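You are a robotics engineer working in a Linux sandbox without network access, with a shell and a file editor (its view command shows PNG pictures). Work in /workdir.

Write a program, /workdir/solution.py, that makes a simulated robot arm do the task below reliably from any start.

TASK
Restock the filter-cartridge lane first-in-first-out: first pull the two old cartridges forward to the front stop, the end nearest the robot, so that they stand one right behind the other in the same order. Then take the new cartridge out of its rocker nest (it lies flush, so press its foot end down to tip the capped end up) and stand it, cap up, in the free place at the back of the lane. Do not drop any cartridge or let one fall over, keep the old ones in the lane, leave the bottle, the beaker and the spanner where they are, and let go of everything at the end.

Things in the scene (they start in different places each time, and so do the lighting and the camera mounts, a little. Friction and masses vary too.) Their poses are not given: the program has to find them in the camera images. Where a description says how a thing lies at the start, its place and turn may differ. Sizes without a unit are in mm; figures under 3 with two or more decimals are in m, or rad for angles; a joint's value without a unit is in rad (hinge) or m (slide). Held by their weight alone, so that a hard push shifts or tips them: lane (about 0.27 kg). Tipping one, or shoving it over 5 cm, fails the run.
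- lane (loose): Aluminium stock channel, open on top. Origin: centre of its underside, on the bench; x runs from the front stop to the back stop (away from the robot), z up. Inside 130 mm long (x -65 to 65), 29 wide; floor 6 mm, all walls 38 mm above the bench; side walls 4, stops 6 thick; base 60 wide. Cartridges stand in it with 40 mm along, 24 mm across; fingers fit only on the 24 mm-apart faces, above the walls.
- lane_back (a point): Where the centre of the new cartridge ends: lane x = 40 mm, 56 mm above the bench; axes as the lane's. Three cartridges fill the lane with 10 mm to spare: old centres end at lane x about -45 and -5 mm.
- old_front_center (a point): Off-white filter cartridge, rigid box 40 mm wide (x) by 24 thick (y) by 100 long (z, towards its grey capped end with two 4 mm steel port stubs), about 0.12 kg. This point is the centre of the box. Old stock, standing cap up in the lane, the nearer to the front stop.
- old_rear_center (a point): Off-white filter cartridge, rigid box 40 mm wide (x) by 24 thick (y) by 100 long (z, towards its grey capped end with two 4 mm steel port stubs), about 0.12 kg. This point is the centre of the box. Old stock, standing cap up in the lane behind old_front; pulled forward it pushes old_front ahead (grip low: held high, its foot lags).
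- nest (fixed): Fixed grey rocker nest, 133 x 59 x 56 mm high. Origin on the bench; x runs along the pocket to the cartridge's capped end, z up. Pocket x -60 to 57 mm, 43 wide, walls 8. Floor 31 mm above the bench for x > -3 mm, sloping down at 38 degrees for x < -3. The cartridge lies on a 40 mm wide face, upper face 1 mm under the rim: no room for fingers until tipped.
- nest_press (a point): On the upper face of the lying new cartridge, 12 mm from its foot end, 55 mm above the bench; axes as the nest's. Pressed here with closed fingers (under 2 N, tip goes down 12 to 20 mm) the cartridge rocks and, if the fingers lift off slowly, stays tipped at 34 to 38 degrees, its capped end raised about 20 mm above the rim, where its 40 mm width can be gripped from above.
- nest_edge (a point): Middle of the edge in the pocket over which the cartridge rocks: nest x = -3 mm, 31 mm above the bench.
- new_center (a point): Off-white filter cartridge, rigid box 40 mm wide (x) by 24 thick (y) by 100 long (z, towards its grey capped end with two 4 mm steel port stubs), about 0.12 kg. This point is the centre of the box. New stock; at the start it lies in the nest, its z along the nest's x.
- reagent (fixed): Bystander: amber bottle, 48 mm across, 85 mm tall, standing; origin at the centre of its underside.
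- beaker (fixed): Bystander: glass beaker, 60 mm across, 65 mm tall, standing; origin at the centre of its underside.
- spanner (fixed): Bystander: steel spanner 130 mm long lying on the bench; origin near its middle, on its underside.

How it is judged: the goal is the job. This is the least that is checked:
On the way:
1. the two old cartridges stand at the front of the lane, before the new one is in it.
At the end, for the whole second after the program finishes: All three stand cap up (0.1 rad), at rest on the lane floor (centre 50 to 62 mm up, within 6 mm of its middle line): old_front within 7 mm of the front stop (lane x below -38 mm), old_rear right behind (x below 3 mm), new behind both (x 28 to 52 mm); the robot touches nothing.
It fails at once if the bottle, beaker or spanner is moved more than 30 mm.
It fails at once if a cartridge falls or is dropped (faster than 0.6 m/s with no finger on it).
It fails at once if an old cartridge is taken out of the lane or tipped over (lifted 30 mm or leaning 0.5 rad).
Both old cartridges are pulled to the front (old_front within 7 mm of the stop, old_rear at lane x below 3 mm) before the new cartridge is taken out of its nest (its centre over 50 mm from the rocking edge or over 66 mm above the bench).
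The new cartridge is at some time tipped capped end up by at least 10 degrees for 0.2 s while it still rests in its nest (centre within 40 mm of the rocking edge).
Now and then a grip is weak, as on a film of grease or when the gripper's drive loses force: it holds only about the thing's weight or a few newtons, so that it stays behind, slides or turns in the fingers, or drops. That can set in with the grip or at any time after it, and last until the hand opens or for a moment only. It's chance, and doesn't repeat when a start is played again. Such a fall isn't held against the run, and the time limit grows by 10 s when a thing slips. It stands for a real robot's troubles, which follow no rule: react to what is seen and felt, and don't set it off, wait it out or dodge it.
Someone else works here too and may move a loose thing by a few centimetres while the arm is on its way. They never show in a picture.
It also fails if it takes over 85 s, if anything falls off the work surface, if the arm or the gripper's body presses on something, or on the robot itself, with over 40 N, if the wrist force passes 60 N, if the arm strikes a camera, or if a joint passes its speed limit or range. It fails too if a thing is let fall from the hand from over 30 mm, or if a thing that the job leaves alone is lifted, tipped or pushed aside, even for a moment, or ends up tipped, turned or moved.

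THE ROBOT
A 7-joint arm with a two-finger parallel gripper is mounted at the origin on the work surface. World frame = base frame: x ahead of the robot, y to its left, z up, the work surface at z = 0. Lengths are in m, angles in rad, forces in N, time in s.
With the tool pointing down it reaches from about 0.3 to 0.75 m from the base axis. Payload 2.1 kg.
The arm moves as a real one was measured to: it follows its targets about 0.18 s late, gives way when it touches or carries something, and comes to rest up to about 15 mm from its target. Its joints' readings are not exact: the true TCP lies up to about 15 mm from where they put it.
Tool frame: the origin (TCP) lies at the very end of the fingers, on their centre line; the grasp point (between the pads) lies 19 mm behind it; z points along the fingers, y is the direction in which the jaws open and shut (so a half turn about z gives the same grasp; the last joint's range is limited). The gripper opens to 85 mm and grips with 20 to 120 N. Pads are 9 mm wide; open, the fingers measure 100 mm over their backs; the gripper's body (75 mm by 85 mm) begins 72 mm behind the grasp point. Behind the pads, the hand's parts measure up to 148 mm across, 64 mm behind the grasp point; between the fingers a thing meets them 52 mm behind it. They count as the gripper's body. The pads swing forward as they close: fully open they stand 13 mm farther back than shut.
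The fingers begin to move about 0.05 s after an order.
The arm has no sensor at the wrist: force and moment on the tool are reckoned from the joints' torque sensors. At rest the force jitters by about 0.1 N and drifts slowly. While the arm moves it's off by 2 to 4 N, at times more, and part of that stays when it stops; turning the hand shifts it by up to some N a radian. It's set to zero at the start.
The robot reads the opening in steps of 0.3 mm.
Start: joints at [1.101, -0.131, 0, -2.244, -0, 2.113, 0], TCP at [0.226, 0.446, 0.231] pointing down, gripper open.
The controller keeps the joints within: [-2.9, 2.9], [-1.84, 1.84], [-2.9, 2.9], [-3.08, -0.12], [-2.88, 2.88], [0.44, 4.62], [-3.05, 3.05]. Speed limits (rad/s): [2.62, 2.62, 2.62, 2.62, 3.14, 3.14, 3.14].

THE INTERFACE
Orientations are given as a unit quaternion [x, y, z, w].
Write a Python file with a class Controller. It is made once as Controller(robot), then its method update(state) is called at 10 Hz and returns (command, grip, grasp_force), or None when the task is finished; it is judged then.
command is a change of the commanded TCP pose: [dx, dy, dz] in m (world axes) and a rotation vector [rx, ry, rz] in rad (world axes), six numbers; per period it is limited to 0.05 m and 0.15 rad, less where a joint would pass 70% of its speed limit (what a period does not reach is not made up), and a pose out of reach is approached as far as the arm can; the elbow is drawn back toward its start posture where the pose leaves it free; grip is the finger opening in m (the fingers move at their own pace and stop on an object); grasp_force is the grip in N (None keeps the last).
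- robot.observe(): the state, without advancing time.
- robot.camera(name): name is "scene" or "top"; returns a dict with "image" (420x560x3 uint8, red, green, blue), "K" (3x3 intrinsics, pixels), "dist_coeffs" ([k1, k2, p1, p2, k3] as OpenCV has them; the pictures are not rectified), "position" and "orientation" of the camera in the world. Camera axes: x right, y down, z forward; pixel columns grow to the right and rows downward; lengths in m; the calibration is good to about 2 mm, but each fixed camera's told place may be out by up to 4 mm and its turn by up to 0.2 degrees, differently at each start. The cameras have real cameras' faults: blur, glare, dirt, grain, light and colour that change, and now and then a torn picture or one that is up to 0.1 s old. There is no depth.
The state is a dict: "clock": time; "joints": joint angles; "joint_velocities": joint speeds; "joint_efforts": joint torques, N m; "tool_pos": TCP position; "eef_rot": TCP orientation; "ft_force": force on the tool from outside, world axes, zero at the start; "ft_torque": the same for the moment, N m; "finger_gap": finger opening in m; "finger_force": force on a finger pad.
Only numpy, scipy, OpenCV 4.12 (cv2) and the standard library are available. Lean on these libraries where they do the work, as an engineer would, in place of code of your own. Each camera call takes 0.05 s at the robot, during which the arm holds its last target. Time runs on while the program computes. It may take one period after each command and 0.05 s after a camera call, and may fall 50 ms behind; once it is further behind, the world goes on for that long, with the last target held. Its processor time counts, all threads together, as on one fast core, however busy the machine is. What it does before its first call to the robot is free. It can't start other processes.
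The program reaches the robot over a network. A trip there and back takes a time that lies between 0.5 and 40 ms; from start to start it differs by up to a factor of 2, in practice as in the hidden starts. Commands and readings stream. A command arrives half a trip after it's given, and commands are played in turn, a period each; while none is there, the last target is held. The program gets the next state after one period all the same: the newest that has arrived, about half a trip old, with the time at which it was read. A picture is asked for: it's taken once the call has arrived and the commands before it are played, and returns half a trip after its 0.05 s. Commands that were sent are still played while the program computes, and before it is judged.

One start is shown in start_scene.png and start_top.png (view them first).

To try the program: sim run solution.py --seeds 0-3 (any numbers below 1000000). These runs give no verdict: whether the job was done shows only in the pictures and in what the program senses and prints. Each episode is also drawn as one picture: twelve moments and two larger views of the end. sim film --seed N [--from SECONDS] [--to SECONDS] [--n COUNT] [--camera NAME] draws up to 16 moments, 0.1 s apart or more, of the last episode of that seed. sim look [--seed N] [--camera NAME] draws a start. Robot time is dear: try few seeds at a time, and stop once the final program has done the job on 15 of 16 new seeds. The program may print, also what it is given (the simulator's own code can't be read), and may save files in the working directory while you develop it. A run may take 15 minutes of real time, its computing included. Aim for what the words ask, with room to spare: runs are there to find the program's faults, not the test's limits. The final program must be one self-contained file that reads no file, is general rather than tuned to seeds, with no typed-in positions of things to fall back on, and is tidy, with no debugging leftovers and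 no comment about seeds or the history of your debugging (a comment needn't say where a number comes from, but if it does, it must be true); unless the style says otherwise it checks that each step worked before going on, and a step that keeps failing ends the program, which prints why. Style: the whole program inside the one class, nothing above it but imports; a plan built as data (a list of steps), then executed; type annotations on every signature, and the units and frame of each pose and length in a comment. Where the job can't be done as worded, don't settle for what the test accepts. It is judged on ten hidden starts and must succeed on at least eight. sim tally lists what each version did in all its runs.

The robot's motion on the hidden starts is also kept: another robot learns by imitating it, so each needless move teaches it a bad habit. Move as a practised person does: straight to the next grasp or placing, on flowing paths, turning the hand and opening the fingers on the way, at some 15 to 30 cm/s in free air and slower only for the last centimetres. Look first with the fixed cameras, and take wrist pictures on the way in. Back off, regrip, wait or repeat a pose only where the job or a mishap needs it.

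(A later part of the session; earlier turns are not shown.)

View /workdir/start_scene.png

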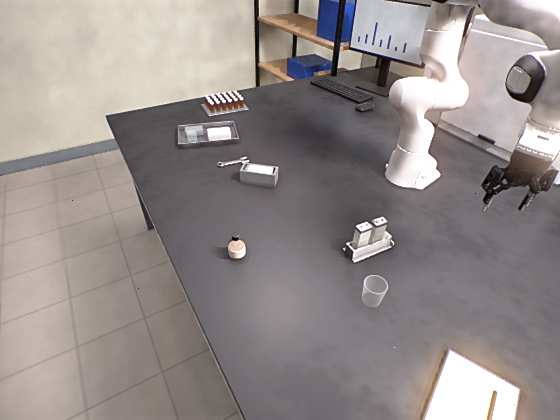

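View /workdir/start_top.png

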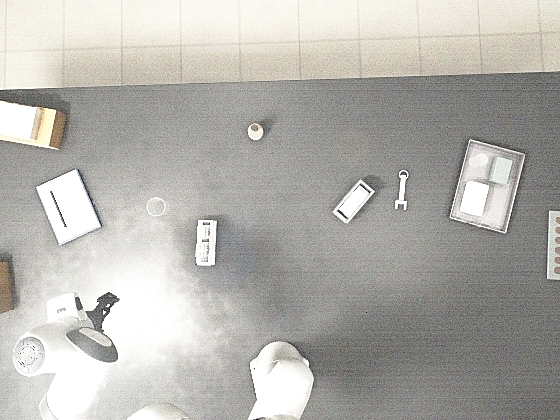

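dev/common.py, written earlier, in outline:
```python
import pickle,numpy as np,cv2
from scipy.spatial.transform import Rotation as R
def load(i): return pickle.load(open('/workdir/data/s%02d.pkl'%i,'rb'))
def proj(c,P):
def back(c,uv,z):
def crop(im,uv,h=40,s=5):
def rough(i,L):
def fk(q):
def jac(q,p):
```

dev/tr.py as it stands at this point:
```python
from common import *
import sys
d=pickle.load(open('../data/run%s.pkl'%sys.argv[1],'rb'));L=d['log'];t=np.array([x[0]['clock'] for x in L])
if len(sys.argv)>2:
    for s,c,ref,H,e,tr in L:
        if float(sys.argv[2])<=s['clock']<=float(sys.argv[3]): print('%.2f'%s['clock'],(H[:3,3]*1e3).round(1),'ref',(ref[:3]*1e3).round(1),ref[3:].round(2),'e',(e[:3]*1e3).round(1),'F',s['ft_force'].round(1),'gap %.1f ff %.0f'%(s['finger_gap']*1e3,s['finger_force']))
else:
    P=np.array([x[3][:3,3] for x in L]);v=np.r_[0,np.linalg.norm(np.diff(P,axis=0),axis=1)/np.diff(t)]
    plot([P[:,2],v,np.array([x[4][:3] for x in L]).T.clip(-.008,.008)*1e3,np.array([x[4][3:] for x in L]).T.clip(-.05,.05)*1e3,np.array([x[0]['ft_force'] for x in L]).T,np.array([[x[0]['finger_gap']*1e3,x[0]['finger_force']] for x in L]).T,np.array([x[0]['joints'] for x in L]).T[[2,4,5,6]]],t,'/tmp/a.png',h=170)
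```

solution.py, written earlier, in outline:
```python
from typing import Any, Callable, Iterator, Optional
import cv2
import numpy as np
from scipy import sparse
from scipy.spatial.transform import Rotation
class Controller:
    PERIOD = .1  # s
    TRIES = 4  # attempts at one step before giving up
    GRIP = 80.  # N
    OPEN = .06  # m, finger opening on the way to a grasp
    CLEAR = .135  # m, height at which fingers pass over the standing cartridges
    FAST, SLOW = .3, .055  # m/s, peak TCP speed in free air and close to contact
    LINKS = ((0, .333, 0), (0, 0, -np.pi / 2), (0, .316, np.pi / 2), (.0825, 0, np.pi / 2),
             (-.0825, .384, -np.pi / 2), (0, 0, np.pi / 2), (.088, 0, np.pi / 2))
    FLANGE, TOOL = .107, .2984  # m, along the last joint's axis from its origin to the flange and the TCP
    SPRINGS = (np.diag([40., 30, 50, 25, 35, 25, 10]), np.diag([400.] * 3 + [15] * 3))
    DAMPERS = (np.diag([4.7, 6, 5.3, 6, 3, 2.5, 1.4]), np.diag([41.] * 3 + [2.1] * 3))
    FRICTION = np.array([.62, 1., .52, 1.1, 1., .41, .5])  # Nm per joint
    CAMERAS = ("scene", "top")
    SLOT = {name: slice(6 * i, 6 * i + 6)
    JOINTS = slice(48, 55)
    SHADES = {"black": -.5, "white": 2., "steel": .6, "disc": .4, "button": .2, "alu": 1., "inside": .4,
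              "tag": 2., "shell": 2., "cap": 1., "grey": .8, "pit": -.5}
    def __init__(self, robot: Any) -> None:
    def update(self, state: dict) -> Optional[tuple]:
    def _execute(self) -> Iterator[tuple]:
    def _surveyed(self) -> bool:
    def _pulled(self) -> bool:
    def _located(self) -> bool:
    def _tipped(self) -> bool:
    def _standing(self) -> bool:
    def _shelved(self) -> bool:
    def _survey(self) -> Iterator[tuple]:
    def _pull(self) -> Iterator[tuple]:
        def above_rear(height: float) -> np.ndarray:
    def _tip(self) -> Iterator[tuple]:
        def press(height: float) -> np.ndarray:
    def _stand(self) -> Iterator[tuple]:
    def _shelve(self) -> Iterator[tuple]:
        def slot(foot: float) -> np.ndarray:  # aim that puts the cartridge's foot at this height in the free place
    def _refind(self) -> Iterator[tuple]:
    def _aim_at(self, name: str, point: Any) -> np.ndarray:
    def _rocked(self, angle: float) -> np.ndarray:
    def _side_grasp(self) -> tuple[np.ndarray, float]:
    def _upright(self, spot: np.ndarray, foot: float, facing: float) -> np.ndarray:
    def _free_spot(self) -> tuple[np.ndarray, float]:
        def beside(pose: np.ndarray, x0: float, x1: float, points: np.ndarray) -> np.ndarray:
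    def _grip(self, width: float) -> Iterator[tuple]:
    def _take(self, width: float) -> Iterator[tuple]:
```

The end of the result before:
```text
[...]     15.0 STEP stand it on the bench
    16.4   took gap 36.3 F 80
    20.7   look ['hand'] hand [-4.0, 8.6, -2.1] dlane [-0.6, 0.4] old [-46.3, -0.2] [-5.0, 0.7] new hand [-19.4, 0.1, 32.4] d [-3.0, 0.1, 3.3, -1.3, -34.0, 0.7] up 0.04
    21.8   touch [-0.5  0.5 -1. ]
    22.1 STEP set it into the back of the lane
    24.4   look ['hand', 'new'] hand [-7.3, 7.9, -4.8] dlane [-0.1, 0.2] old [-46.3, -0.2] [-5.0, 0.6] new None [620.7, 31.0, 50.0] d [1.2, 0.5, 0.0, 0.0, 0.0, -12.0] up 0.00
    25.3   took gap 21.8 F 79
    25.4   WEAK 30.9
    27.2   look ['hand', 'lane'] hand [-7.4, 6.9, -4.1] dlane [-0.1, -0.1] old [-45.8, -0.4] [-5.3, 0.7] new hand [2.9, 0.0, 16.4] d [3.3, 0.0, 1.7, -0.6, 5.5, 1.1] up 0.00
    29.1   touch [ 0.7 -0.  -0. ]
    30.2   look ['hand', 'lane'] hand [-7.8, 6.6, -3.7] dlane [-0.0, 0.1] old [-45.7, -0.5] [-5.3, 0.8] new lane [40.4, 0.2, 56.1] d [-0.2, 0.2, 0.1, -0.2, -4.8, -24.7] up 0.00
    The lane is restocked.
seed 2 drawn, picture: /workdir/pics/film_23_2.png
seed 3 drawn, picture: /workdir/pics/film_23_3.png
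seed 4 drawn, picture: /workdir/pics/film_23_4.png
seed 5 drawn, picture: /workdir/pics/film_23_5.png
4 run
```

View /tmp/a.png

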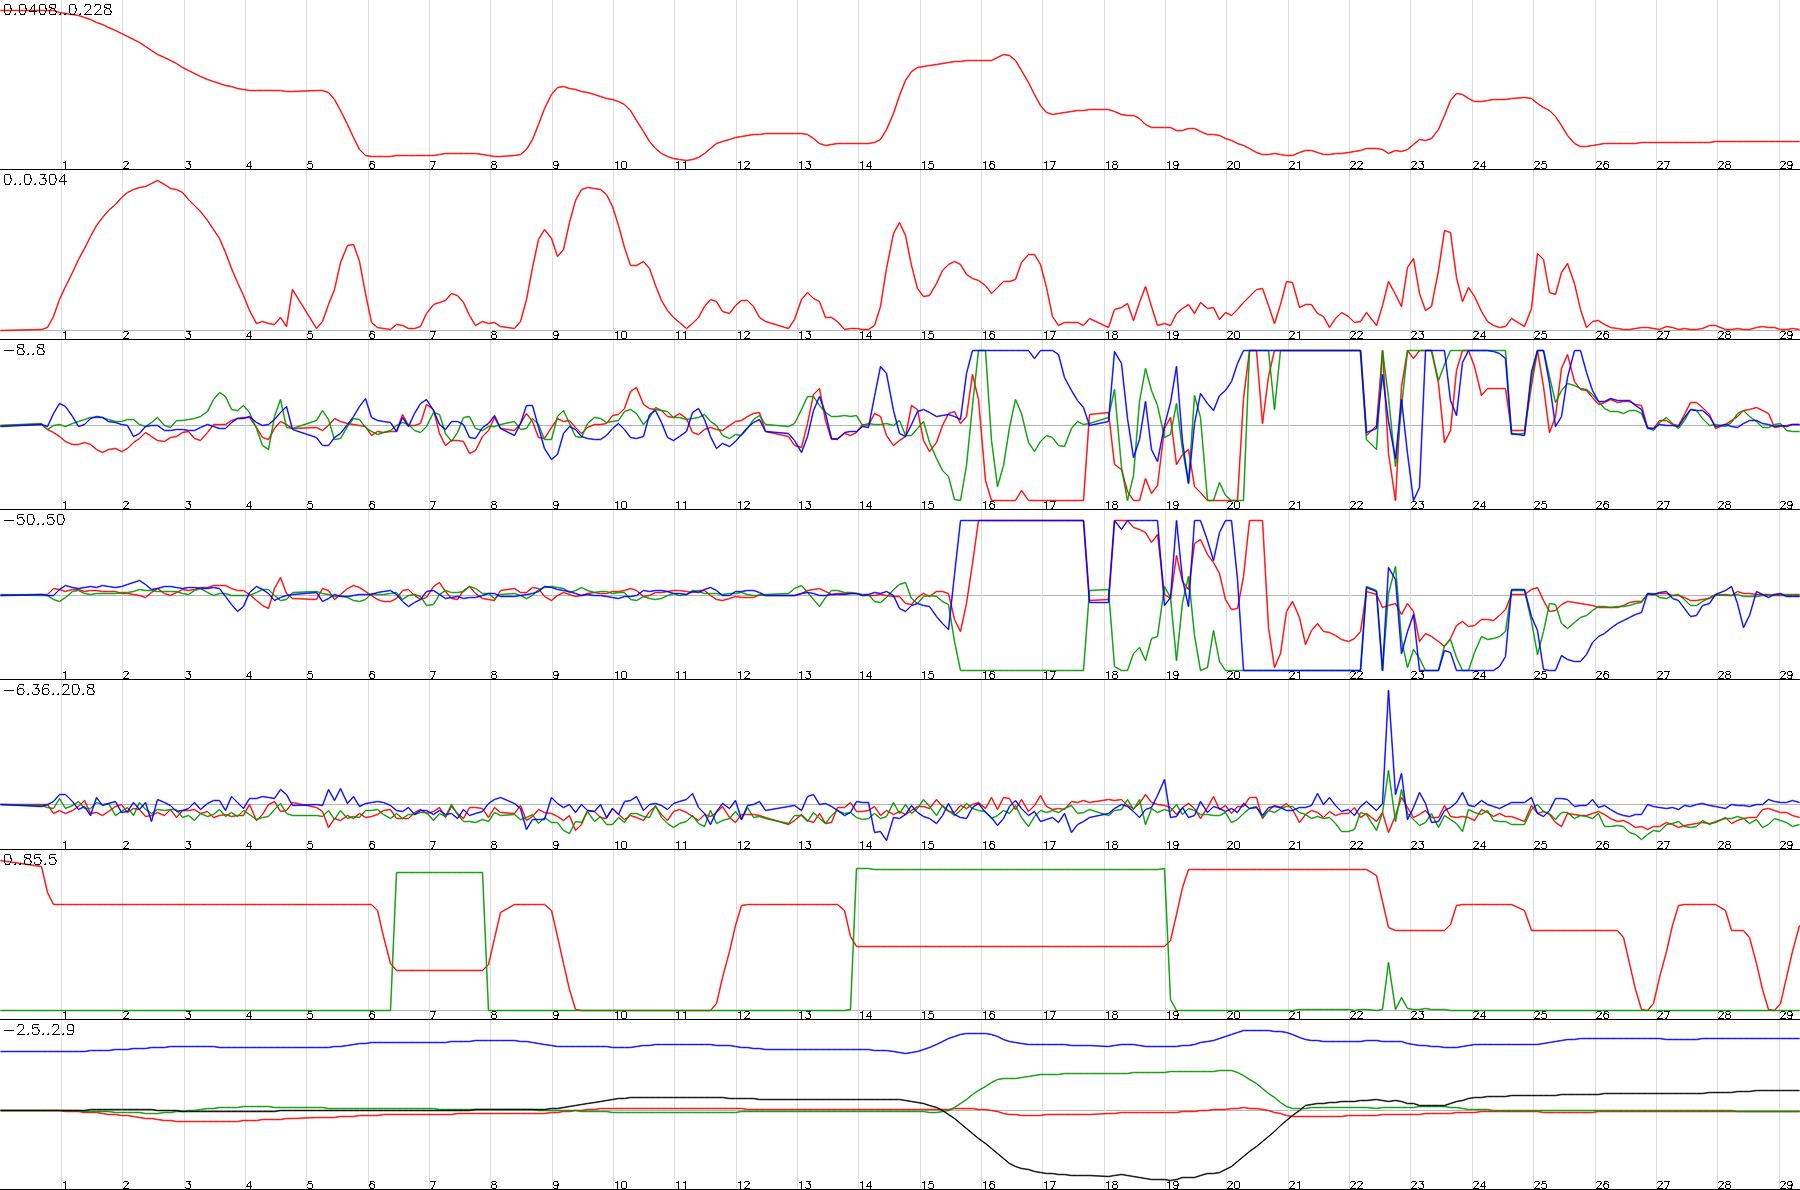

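```bash
cd /workdir/dev; cat > rp.py <<'E'
from common import *
import sys,time
sys.path.insert(0,'/workdir')
from solution import Controller
class Rb:
    def camera(s,n):
        c=[x for x in s.shots if x[0]==n];k=s.n.get(n,0);s.n[n]=k+1;return c[min(k,len(c)-1)][1]
    def observe(s): return s.state
def restore(d,i,when='after'):
    L=d['looks'][i];r=Rb();C=Controller(r);S=L.get(when,L['before'])
    r.shots=L['shots'];r.n={};r.state=C.state=S['state'];C.held=S['held'];C.offsets=S['offsets'].copy()
    views=C._pictures(tuple(dict.fromkeys(n for n,_ in L['shots'])));r.n={}
    C.pose=dict(S['pose']);C.parent=dict(S['parent']);C.known=set(S['known']);C.cov=S['cov'].copy();C.ref=S['ref']
    return C,views,L
def over(C,view,names,sz=440,m=8):
    low,high=C._window(view,names,m);f=int(max(2,min(9,sz//max(high-low))));lab=C._render(view,low,high,f)['label']
    g=(view['grey'][low[1]:high[1],low[0]:high[0]]**2-10).clip(0,255)
    a=cv2.cvtColor(cv2.resize((255*(g/255)**.8).astype(np.uint8),None,fx=f,fy=f,interpolation=cv2.INTER_CUBIC),8);b=a.copy()
    e=np.zeros(lab.shape,bool);e[1:]|=lab[1:]!=lab[:-1];e[:,1:]|=lab[:,1:]!=lab[:,:-1];b[e]=b[e]*.4+np.array([0,0,150])
    o=np.hstack([a,b]);k=min(2*sz/o.shape[1],sz/o.shape[0],1);o=cv2.resize(o,None,fx=k,fy=k,interpolation=cv2.INTER_AREA)
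    out=np.zeros((sz,2*sz,3),np.uint8);out[:o.shape[0],:o.shape[1]]=o[:sz,:2*sz];return out
def grid(ims,n,path='/tmp/a.png'):
    ims=ims+[ims[0]*0]*(-len(ims)%n);cv2.imwrite(path,np.vstack([np.hstack(ims[i:i+n]) for i in range(0,len(ims),n)]))
def run(s): return pickle.load(open('/workdir/data/run%s.pkl'%s,'rb'))
if __name__=='__main__':
    ims=[]
    for a in sys.argv[1:]:
        s,i,names,*cam=a.split(':');C,views,L=restore(run(s),int(i))
        v=[v for v in views if v['name']==(cam[0] if cam else 'scene')][0]
        ims.append(over(C,v,tuple(names.split(','))))
    grid(ims,2)
E
python3 rp.py 4:4:new 4:5:new 4:6:new,lane 4:9:new,lane 4:6:hand 4:6:hand:top; python3 tr.py 4 23.4 24.8;python3 tr.py 4 27.5 28.4
```

View /tmp/a.png

View /workdir/pics/film_23_4.png

```text
23.41 [636.   82.8  62.5] ref [637.8  80.8  63.5] [-0.36  0.    0.01] e [ 0.8 -2.8  1.2] F [1.2 4.4 0.5] gap 76.4 ff 0
23.51 [636.   82.3  62.3] ref [638.8  81.3  63.5] [-0.43  0.    0.01] e [ 1.  -0.9  1.5] F [3.2 5.3 0.4] gap 61.6 ff 0
23.61 [636.2  80.9  62.3] ref [639.7  81.8  63.5] [-0.51  0.    0.  ] e [1.6 1.2 1.5] F [ 2.1  6.2 -1.8] gap 46.6 ff 0
23.71 [636.3  80.2  62.3] ref [640.4  82.2  63.5] [-0.56  0.    0.  ] e [2.5 1.1 1.3] F [0.8 5.5 0.2] gap 45.1 ff 0
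23.81 [636.3  80.9  62.3] ref [640.6  82.3  63.8] [-0.58  0.    0.  ] e [ 3.6 -0.1  1.3] F [2.7 5.2 0.1] gap 45.1 ff 0
23.91 [636.6  81.9  62.6] ref [640.6  82.3  64. ] [-0.58  0.    0.  ] e [ 3.3 -0.3  0.5] F [1.1 7.8 0.9] gap 45.1 ff 0
24.01 [637.5  81.9  63.3] ref [640.6  82.3  64. ] [-0.58  0.    0.  ] e [ 2.2  1.7 -0.1] F [1.5 7.4 0.1] gap 45.1 ff 0
24.11 [638.4  80.2  64. ] ref [640.6  82.3  64. ] [-0.58  0.    0.  ] e [ 1.7  3.5 -0.4] F [ 1.9  6.1 -0.4] gap 41.4 ff 0
24.21 [638.5  79.6  64.1] ref [640.6  82.3  64. ] [-0.58  0.    0.  ] e [2.4 1.2 0. ] F [ 3.5  7.  -0.3] gap 26.7 ff 6
24.31 [638.8  81.8  64.5] ref [640.6  82.3  64. ] [-0.58  0.    0.  ] e [ 1.9 -0.6 -0.4] F [1.2 5.6 5.2] gap 23.6 ff 72
24.41 [639.   81.7  64.4] ref [639.   81.7  69.9] [-0.58 -0.    0.01] e [-0.2  0.3 -0.1] F [1.3 7.3 4.5] gap 23.6 ff 72
24.51 [639.   81.4  64.5] ref [639.   81.7  84.2] [-0.58 -0.    0.01] e [-0.3  0.3 -0.5] F [1.8 7.7 1.2] gap 23.6 ff 72
24.61 [637.9  81.   64.9] ref [639.   81.7 104.2] [-0.58 -0.    0.01] e [4.  1.4 3.9] F [ 4.   8.3 -2.9] gap 23.6 ff 72
24.71 [635.7  80.1  69.8] ref [639.   81.7 126.6] [-0.58 -0.    0.01] e [3.1 2.2 6. ] F [ 2.6  6.9 -2.7] gap 23.6 ff 72
27.55 [ 664.1 -186.7  147.2] ref [ 664.4 -188.3  108.5] [-0.27  0.   -0.01] e [ 0.5 -1.1 -0. ] F [1.2 5.9 0.7] gap 23.6 ff 72
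27.65 [ 663.6 -187.1  132.2] ref [ 664.4 -188.3  102.9] [-0.27  0.   -0.01] e [ 1.7 -0.7  1.4] F [1.7 5.7 1.7] gap 23.6 ff 72
27.75 [ 663.2 -187.2  117.7] ref [ 664.4 -188.3   97.6] [-0.27  0.   -0.01] e [ 1.3 -1.2  2.6] F [ 1.8  5.5 -1.3] gap 23.6 ff 72
27.85 [ 663.5 -187.1  106.9] ref [ 664.4 -188.3   92.1] [-0.27  0.   -0.01] e [ 0.2 -1.3  3.3] F [2.7 5.4 0.2] gap 23.6 ff 72
27.95 [ 664.4 -187.2  101.5] ref [ 664.4 -188.3   86.9] [-0.27  0.   -0.01] e [-0.4 -0.8 -4.3] F [-1.9  6.3  6.6] gap 23.6 ff 73
28.05 [ 664.4 -187.2  101.4] ref [ 664.4 -187.2  106.8] [-0.26  0.    0.  ] e [ 0.  -0.  -0.1] F [-1.9  5.9  8. ] gap 23.6 ff 73
28.15 [ 664.4 -187.2  101.2] ref [ 664.4 -187.2  120.4] [-0.26  0.    0.  ] e [ 0.2 -0.   0.4] F [-2.8  6.2  9.3] gap 23.6 ff 73
28.25 [ 663.6 -186.8  102.3] ref [ 664.4 -187.2  138.3] [-0.26  0.    0.  ] e [ 2.5 -1.   2.9] F [ 2.2  4.3 -2.4] gap 23.6 ff 72
28.35 [ 662.7 -186.7  107.7] ref [ 664.4 -187.2  156.9] [-0.26  0.    0.  ] e [1.1 0.1 4.4] F [ 1.9  4.4 -2.7] gap 23.6 ff 72
```

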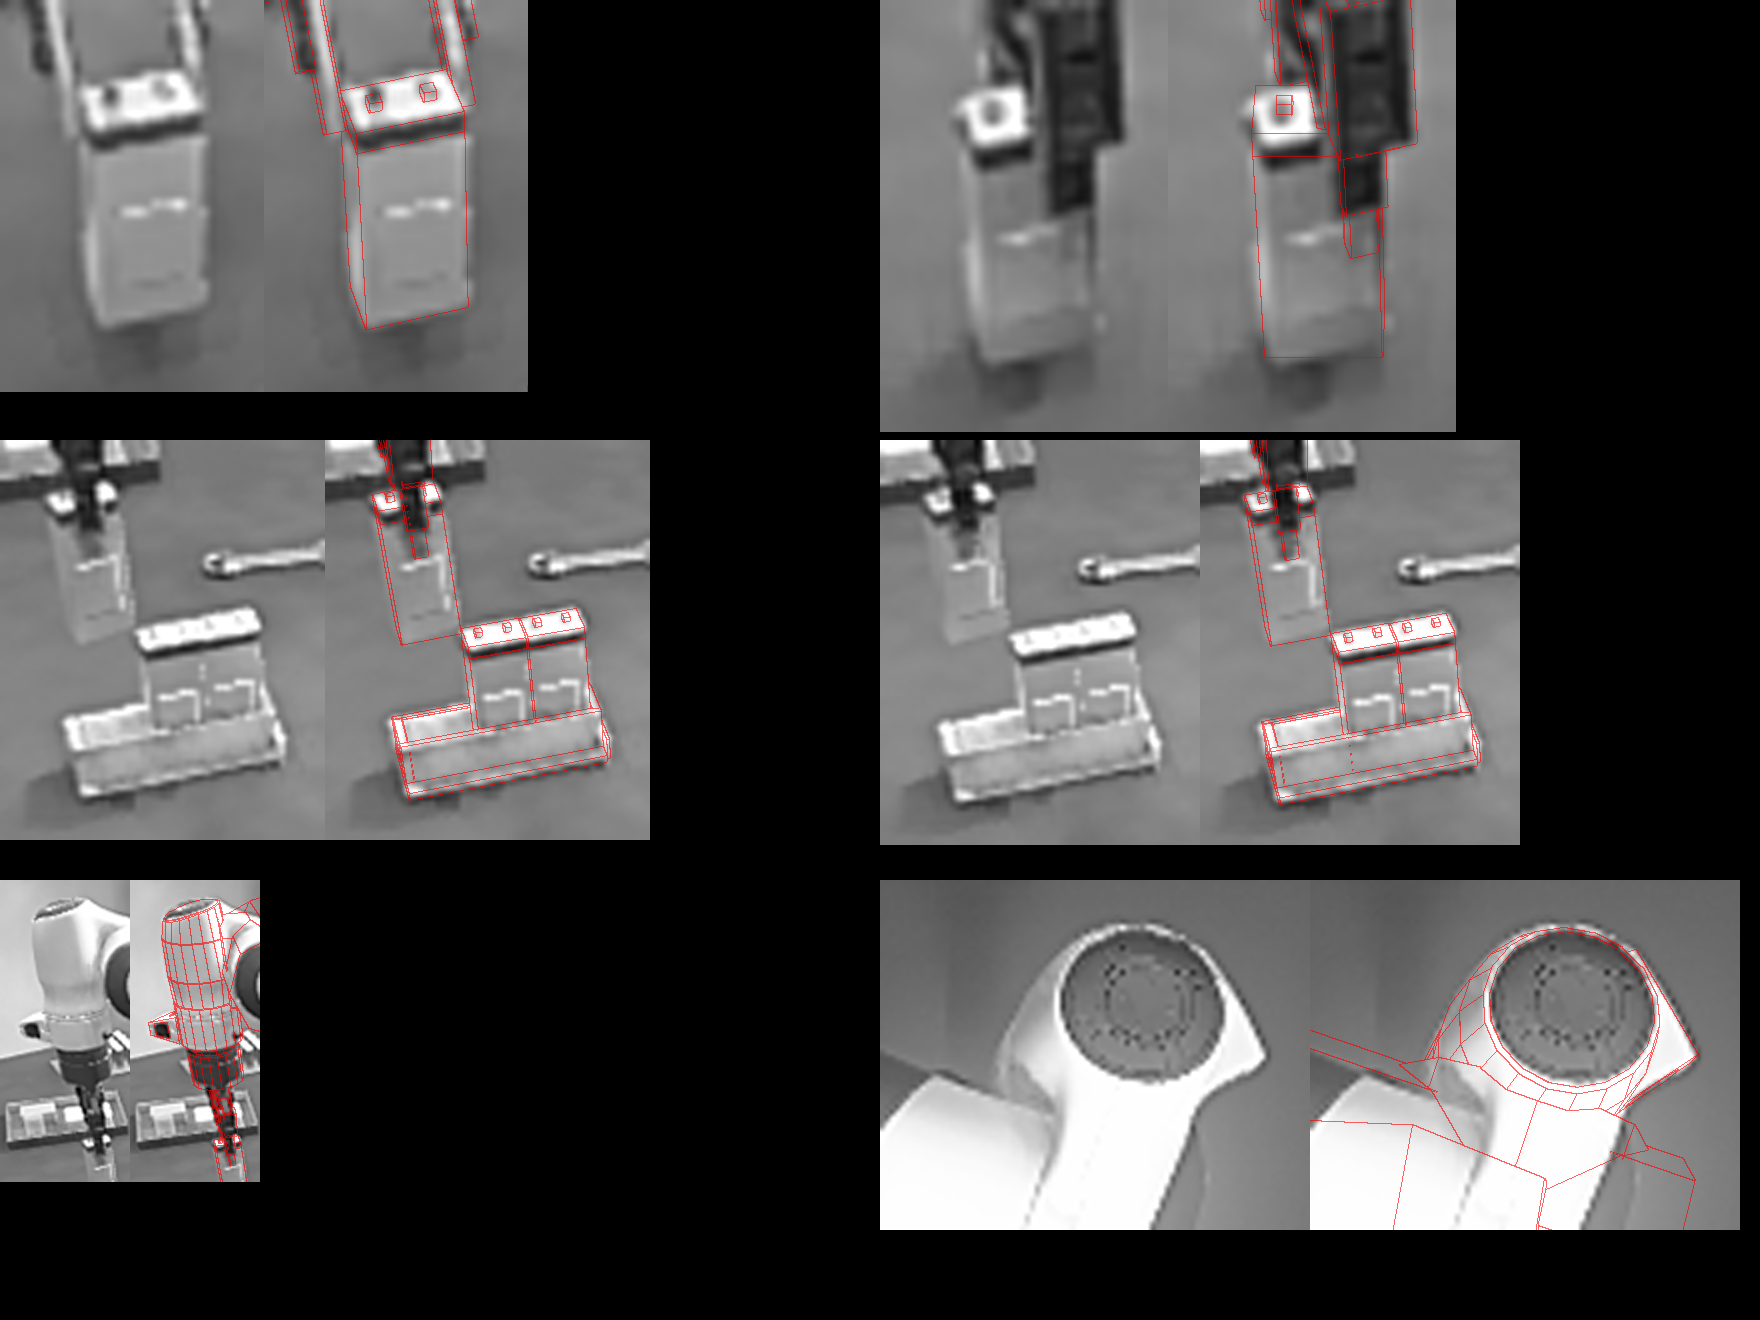

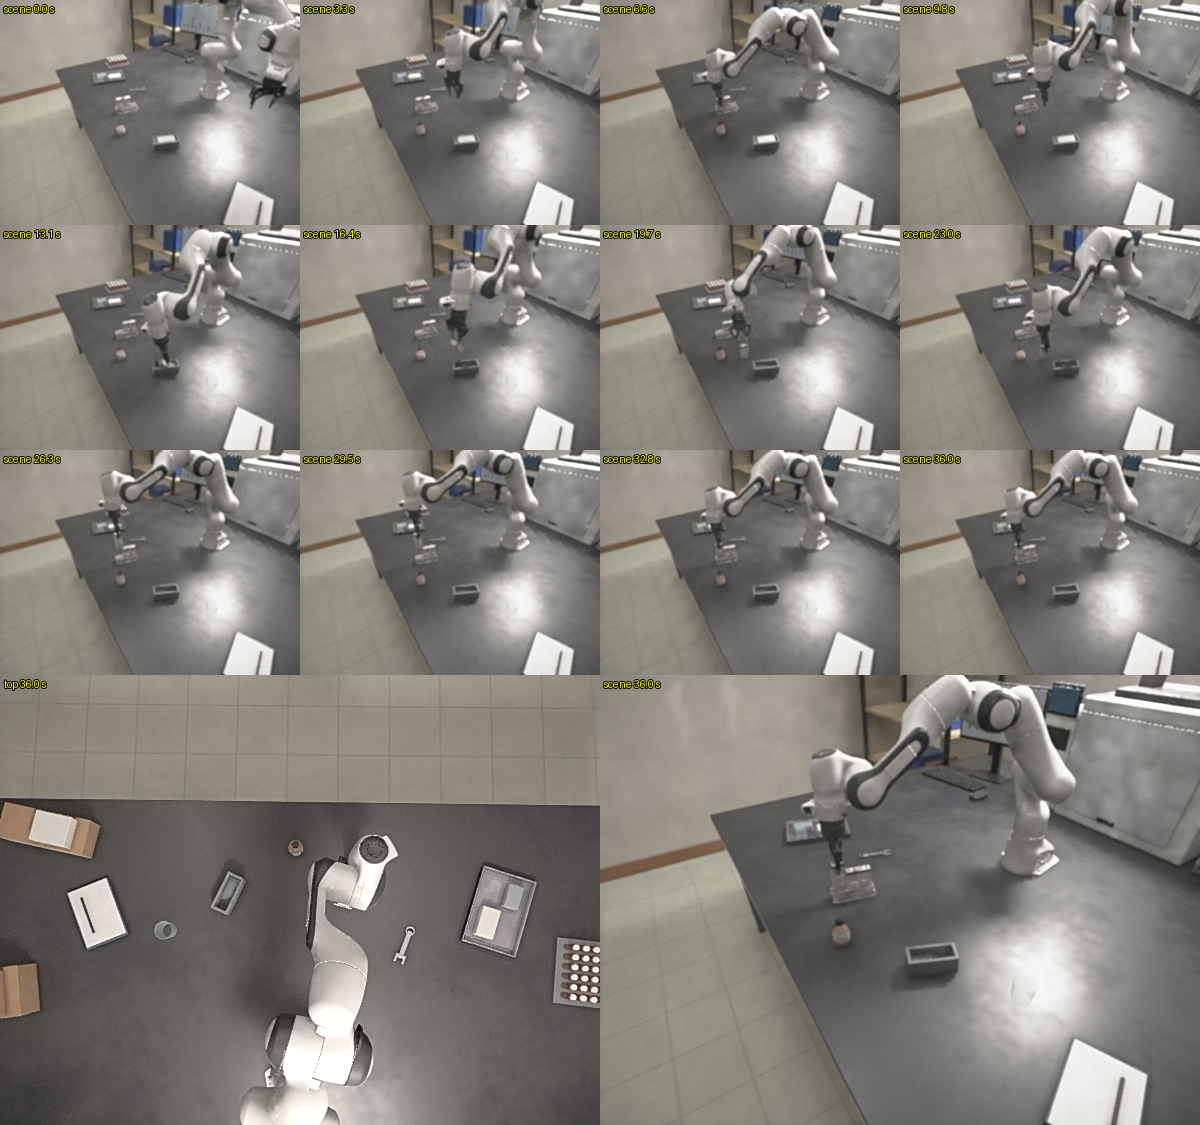

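```bash
cd /workdir/dev; python3 tr.py 5 4.6 6.8 | cut -c1-28,85-; python3 tr.py 5 25.1 29.3 | cut -c1-28,85-; python3 - <<'E'
from rp import *
for s in(1,2,3,4,5):
    d=run(s)
    for i,L in enumerate(d['looks']):
        if 'after' not in L: continue
        C,views,L=restore(d,i);o=[]
        for v in views:
            for n in [('hand',),C._family('lane'),('front','rear'),('new',)]:
                sc,sh=C._spot(v,n,12);o.append('%s %.2f%s'%(n[0],sc,'' if not np.any(sh) else sh))
            o.append('|')
        print(s,i,C.parent['new'],[f[0] for f in L['fam']],views[0]['name'],' '.join(o))
E
```

```text
4.69 [506.9  71.9  45.3] ref.6] F [ 6.2 -2.7  2.4] gap 41.7 ff 0
4.79 [506.8  72.6  45.3] ref.6] F [ 5.7 -5.5  3.8] gap 26.7 ff 2
4.89 [506.8  72.7  46. ] ref.1] F [ 5.2 -2.8 -0.2] gap 22.3 ff 78
4.99 [506.3  72.5  45.6] ref. ] F [ 4.7 -1.9  0.9] gap 22.3 ff 78
5.09 [506.2  72.5  45.6] ref F [ 5.1 -1.   1.5] gap 22.3 ff 78
5.19 [506.2  72.5  45.6] ref.2] F [ 5.1 -1.2  0.9] gap 22.3 ff 79
5.29 [505.6  72.6  45.6] ref F [ 5.6 -1.2  0.2] gap 23.6 ff 25
5.39 [502.7  72.7  45.5] ref F [ 7.  -1.4 -2.2] gap 23.6 ff 21
5.49 [497.6  73.3  45.7] ref.2] F [ 7.2 -4.7 -2.7] gap 23.6 ff 21
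5.59 [492.3  74.7  47. ] ref.1] F [ 7.8 -4.5 -2.3] gap 23.6 ff 21
5.69 [487.3  75.7  48.6] ref. ] F [ 8.5 -2.7 -1.1] gap 22.3 ff 78
5.79 [479.8  76.5  48.8] ref. ] F [ 4.6 -3.5 -1.3] gap 22.3 ff 78
5.89 [472.2  77.7  48.6] ref.3] F [ 6.7 -1.3 -0.5] gap 22.3 ff 78
5.99 [466.2  78.6  48.5] ref.1] F [ 7.2 -1.2  0.5] gap 22.3 ff 78
6.09 [462.1  79.2  48.5] ref.4] F [ 7.3 -2.7 -0.8] gap 22.3 ff 78
6.19 [460.3  79.3  47.5] ref.7] F [ 5.9 -2.5 -0.5] gap 22.3 ff 78
6.29 [458.7  79.3  46.5] ref.9] F [ 7.  -2.8  1.5] gap 22.3 ff 79
6.39 [458.5  79.2  46.3] ref.3] F [ 5.3 -1.3 -0.6] gap 25.9 ff 0
6.49 [456.9  79.3  45.4] ref.2] F [ 6.9 -0.5  0.5] gap 40.7 ff 0
6.59 [455.3  79.7  44.7] ref. ] F [ 5.9 -2.   0.6] gap 55.7 ff 0
25.19 [621.1  29.7  65.3] re1.2] F [ 5.8 -2.5 -1.7] gap 21.8 ff 78
25.29 [620.9  29.9  64.8] re0.4] F [ 3.3 -2.9 -0.8] gap 21.8 ff 79
25.39 [621.   30.7  64.7] re0.9] F [ 3.9 -2.2 -1.6] gap 23.1 ff 31
25.49 [620.8  30.8  65.2] re3.1] F [ 4.3 -1.8 -2.4] gap 23.8 ff 9
25.59 [620.7  29.6  71.1] re4.5] F [ 3.4 -2.3 -3.1] gap 21.8 ff 81
25.69 [621.5  28.8  85. ] re3.4] F [ 4.4 -0.2 -2.2] gap 21.8 ff 81
25.79 [622.7  29.7 105.6] re0.6] F [ 3.9 -2.6 -3.2] gap 21.8 ff 81
25.89 [622.6  31.  128.9] re0.9] F [ 6.  -2.4 -2.2] gap 21.8 ff 81
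25.99 [616.8  32.4 150. ] re0.5] F [ 5.3 -3.2 -3.4] gap 21.8 ff 81
26.09 [604.9  35.5 165.9] re] F [ 5.7 -3.1 -0.4] gap 21.8 ff 81
26.19 [589.4  41.  175.5] re] F [ 5.7 -3.1  0.6] gap 21.8 ff 81
26.29 [570.7  48.3 180.4] re0.8] F [ 6.6 -2.6 -1.5] gap 21.8 ff 81
26.39 [551.1  56.4 183.3] re1.5] F [ 6.7 -2.5 -0.1] gap 21.8 ff 81
26.49 [532.5  64.1 184.9] re1.3] F [ 5.9 -1.  -0.9] gap 21.8 ff 81
26.59 [517.5  69.8 185.5] re1.2] F [ 3.9 -1.8 -0.4] gap 21.8 ff 81
26.69 [508.9  72.3 185.8] re1. ] F [ 4.7 -2.2 -0.3] gap 21.8 ff 81
26.79 [504.7  72.8 185.1] re] F [ 2.8 -0.5 -0.3] gap 21.8 ff 81
26.89 [502.5  72.8 183.6] re] F [ 4.6 -0.3  0.1] gap 21.8 ff 81
26.99 [501.7  73.1 182.8] re2. ] F [ 5.5 -1.2 -1. ] gap 21.8 ff 81
27.09 [502.1  74.2 183.6] re0.2] F [ 5.9 -1.9 -0.6] gap 21.8 ff 81
27.45 [502.2  74.2 183.8] re0.4] F [ 5.1 -2.1 -1.1] gap 21.8 ff 81
27.55 [501.2  74.  182.7] re] F [ 5.4 -1.7 -0.3] gap 21.8 ff 81
27.65 [499.   73.7 178.8] re] F [ 4.4 -2.1  1.9] gap 21.8 ff 81
27.75 [498.5  73.6 171.8] re0.5] F [ 3.9 -2.1 -0.5] gap 21.8 ff 81
27.85 [498.8  74.  161.1] re0.1] F [ 4.6 -3.2 -0.4] gap 21.8 ff 81
27.95 [498.6  74.5 147.1] re1.1] F [ 5.9 -1.   1.5] gap 21.8 ff 81
28.05 [498.6  74.5 131.9] re1.7] F [ 2.4 -1.8  0.5] gap 21.8 ff 81
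28.15 [498.8  74.2 117.9] re] F [ 3.9 -1.2 -2.1] gap 21.8 ff 81
28.25 [499.   73.9 107.6] re2.9] F [ 6.7 -1.3 -1.3] gap 21.8 ff 81
28.35 [499.2  73.8 101. ] re2. ] F [ 5.1 -1.7 -0.6] gap 21.8 ff 81
28.45 [499.2  73.7  96. ] re0.5] F [ 4.1 -2.8  1.1] gap 21.8 ff 81
28.55 [499.   73.7  91.4] re0. ] F [ 4.8 -1.3  1.5] gap 21.8 ff 81
28.65 [498.8  73.7  86.8] re0. ] F [ 3.7 -1.6  0.7] gap 21.8 ff 81
28.75 [498.8  73.8  82. ] re0.5] F [ 4.8 -1.3  0.5] gap 21.8 ff 81
28.85 [498.9  73.8  77.4] re0.7] F [ 4.7 -3.8 -0.4] gap 21.8 ff 81
28.95 [498.9  73.6  73.8] re1.1] F [ 3.9 -2.5 -1.4] gap 21.8 ff 81
29.05 [499.5  73.7  72.4] re2.2] F [ 2.  -2.2  5.7] gap 21.8 ff 82
29.15 [499.7  73.7  72.4] re0.1] F [ 2.3 -2.3  3.9] gap 21.8 ff 82
29.25 [499.7  73.7  72.1] re1.7] F [ 4.3 -1.6  0.9] gap 25.1 ff 0
1 0 nest ['hand', 'lane', 'nest'] top hand 0.70 lane 0.70 front 0.58[ 0 -1] new 0.79 | hand 0.79 lane 0.64 front 0.60 new 0.85 |
1 1 nest ['hand', 'lane'] scene hand 0.73 lane 0.74 front 0.70 new 0.87 | hand 0.81 lane 0.38[1 0] front 0.00 new 0.82 |
1 2 nest ['hand', 'lane'] scene hand 0.72 lane 0.67 front 0.57 new 0.89 |
1 3 nest ['hand', 'nest'] scene hand 0.57 lane 0.78 front 0.74 new 0.63 | hand 0.73 lane 0.74 front 0.69 new 0.00 |
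1 4 nest ['new'] top hand 0.78 lane 0.74 front 0.61 new 0.64[0 1] | hand 0.63 lane 0.78 front 0.74 new 0.65 |
1 5 nest ['hand', 'nest'] scene hand 0.57 lane 0.78 front 0.74 new 0.66[1 0] | hand 0.75 lane 0.77 front 0.72 new 0.00 |
1 6 hand ['hand'] scene hand 0.60 lane 0.76 front 0.71 new 0.72 | hand 0.75 lane 0.54[-4  1] front 0.33[-4  2] new 0.71 |
1 7 None ['hand', 'new'] scene hand 0.72 lane 0.77 front 0.74 new 0.82 |
1 8 hand ['hand', 'lane'] scene hand 0.72 lane 0.77 front 0.71 new 0.58 | hand 0.84 lane 0.00 front 0.00 new 0.00 |
1 9 lane ['hand', 'lane'] scene hand 0.77 lane 0.77 front 0.73 new 0.69 |
2 0 nest ['hand', 'lane', 'nest'] top hand 0.65 lane 0.74 front 0.62[1 0] new 0.70[ 0 -1] | hand 0.63 lane 0.88 front 0.84 new 0.86 |
2 1 nest ['hand', 'lane'] scene hand 0.53 lane 0.86 front 0.80 new 0.92 | hand 0.80 lane 0.00 front 0.00 new 0.76 |
2 2 nest ['hand', 'lane'] scene hand 0.60 lane 0.81 front 0.69 new 0.93 |
2 3 nest ['hand', 'nest'] scene hand 0.68 lane 0.69 front 0.54[1 1] new 0.65 | hand 0.73 lane 0.73 front 0.49[1 0] new 0.00 |
2 4 hand ['hand'] scene hand 0.80 lane 0.92 front 0.87 new 0.86 | hand 0.48 lane 0.77 front 0.62[1 0] new 0.55 |
2 5 None ['hand', 'new'] scene hand 0.65 lane 0.92 front 0.86 new 0.56[0 1] |
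2 6 None ['hand', 'new'] scene hand 0.65 lane 0.93 front 0.88 new 0.65 |
2 7 None ['hand', 'new'] scene hand 0.64 lane 0.92 front 0.87 new 0.61 |
3 0 nest ['hand', 'lane', 'nest'] top hand 0.71 lane 0.70 front 0.54 new 0.82 | hand 0.62 lane 0.88 front 0.83 new 0.89 |
3 1 nest ['hand', 'lane'] scene hand 0.67 lane 0.82 front 0.75 new 0.91 | hand 0.82 lane 0.00 front 0.00 new 0.82 |
3 2 nest ['hand', 'lane'] scene hand 0.72 lane 0.81 front 0.77 new 0.92 |
3 3 nest ['hand', 'nest'] scene hand 0.58 lane 0.85 front 0.79 new 0.60 | hand 0.73 lane 0.79 front 0.64 new 0.00 |
3 4 hand ['hand'] scene hand 0.63 lane 0.85 front 0.80 new 0.83 | hand 0.68 lane 0.79 front 0.66 new 0.52 |
3 5 None ['hand', 'new'] scene hand 0.67 lane 0.84 front 0.80 new 0.83 |
3 6 hand ['hand', 'lane'] scene hand 0.66 lane 0.85 front 0.81 new 0.73 | hand 0.82 lane 0.20[-1  1] front 0.00 new 0.00 |
3 7 lane ['hand', 'lane'] scene hand 0.66 lane 0.87 front 0.81 new 0.74 |
4 0 nest ['hand', 'lane', 'nest'] top hand 0.76[-1  0] lane 0.82 front 0.64 new 0.86 | hand 0.71 lane 0.59 front 0.46 new 0.82 |
4 1 nest ['hand', 'lane'] scene hand 0.55 lane 0.54 front 0.40 new 0.78 | hand 0.82[1 0] lane 0.00 front 0.00 new 0.89 |
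4 2 nest ['hand', 'lane'] scene hand 0.53 lane 0.61 front 0.52 new 0.77 |
4 3 nest ['hand', 'nest'] scene hand 0.58 lane 0.65 front 0.55 new 0.63 | hand 0.81 lane 0.81[-1  0] front 0.57 new 0.00 |
4 4 hand ['hand'] scene hand 0.64 lane 0.62 front 0.52 new 0.70 | hand 0.67[0 1] lane 0.56 front 0.00 new 0.60 |
4 5 None ['hand', 'new'] scene hand 0.61 lane 0.59 front 0.50 new 0.38 |
4 6 hand ['hand', 'lane'] scene hand 0.54 lane 0.61 front 0.51 new 0.53 | hand 0.79 lane 0.00 front 0.00 new 0.00 |
4 7 hand ['hand', 'lane'] scene hand 0.54 lane 0.62 front 0.52 new 0.47 | hand 0.83 lane 0.00 front 0.00 new 0.00 |
4 8 hand ['hand', 'lane'] scene hand 0.55 lane 0.62 front 0.53 new 0.53 | hand 0.85 lane 0.00 front 0.00 new 0.00 |
4 9 hand ['hand', 'lane'] scene hand 0.54 lane 0.61 front 0.51 new 0.49 | hand 0.85 lane 0.00 front 0.00 new 0.00 |
5 0 nest ['hand', 'lane', 'nest'] top hand 0.54 lane 0.75 front 0.57 new 0.79 | hand 0.60 lane 0.69 front 0.59[0 1] new 0.60 |
5 1 nest ['hand', 'lane'] scene hand 0.61 lane 0.73 front 0.68 new 0.72 | hand 0.82 lane 0.00 front 0.00 new 0.87 |
5 2 nest ['hand', 'lane'] scene hand 0.58 lane 0.57 front 0.41 new 0.75 |
5 3 nest ['hand', 'lane'] scene hand 0.62 lane 0.70 front 0.63 new 0.72 | hand 0.78 lane 0.50[ 5 -3] front 0.00 new 0.88 |
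5 4 nest ['hand', 'lane'] scene hand 0.59 lane 0.59 front 0.46 new 0.75 |
5 5 nest ['hand', 'nest'] scene hand 0.41 lane 0.74 front 0.69 new 0.49 | hand 0.72 lane 0.70 front 0.56 new 0.00 |
5 6 hand ['hand'] scene hand 0.58 lane 0.74 front 0.68 new 0.71 | hand 0.71 lane 0.71 front 0.55 new 0.00 |
5 7 None ['hand', 'new'] scene hand 0.60 lane 0.71 front 0.65 new 0.62 |
5 8 hand ['hand', 'lane'] scene hand 0.58 lane 0.72 front 0.65 new 0.54 | hand 0.80 lane 0.00 front 0.00 new 0.00 |
5 9 lane ['hand', 'lane'] scene hand 0.61 lane 0.74 front 0.74 new 0.58 |
```

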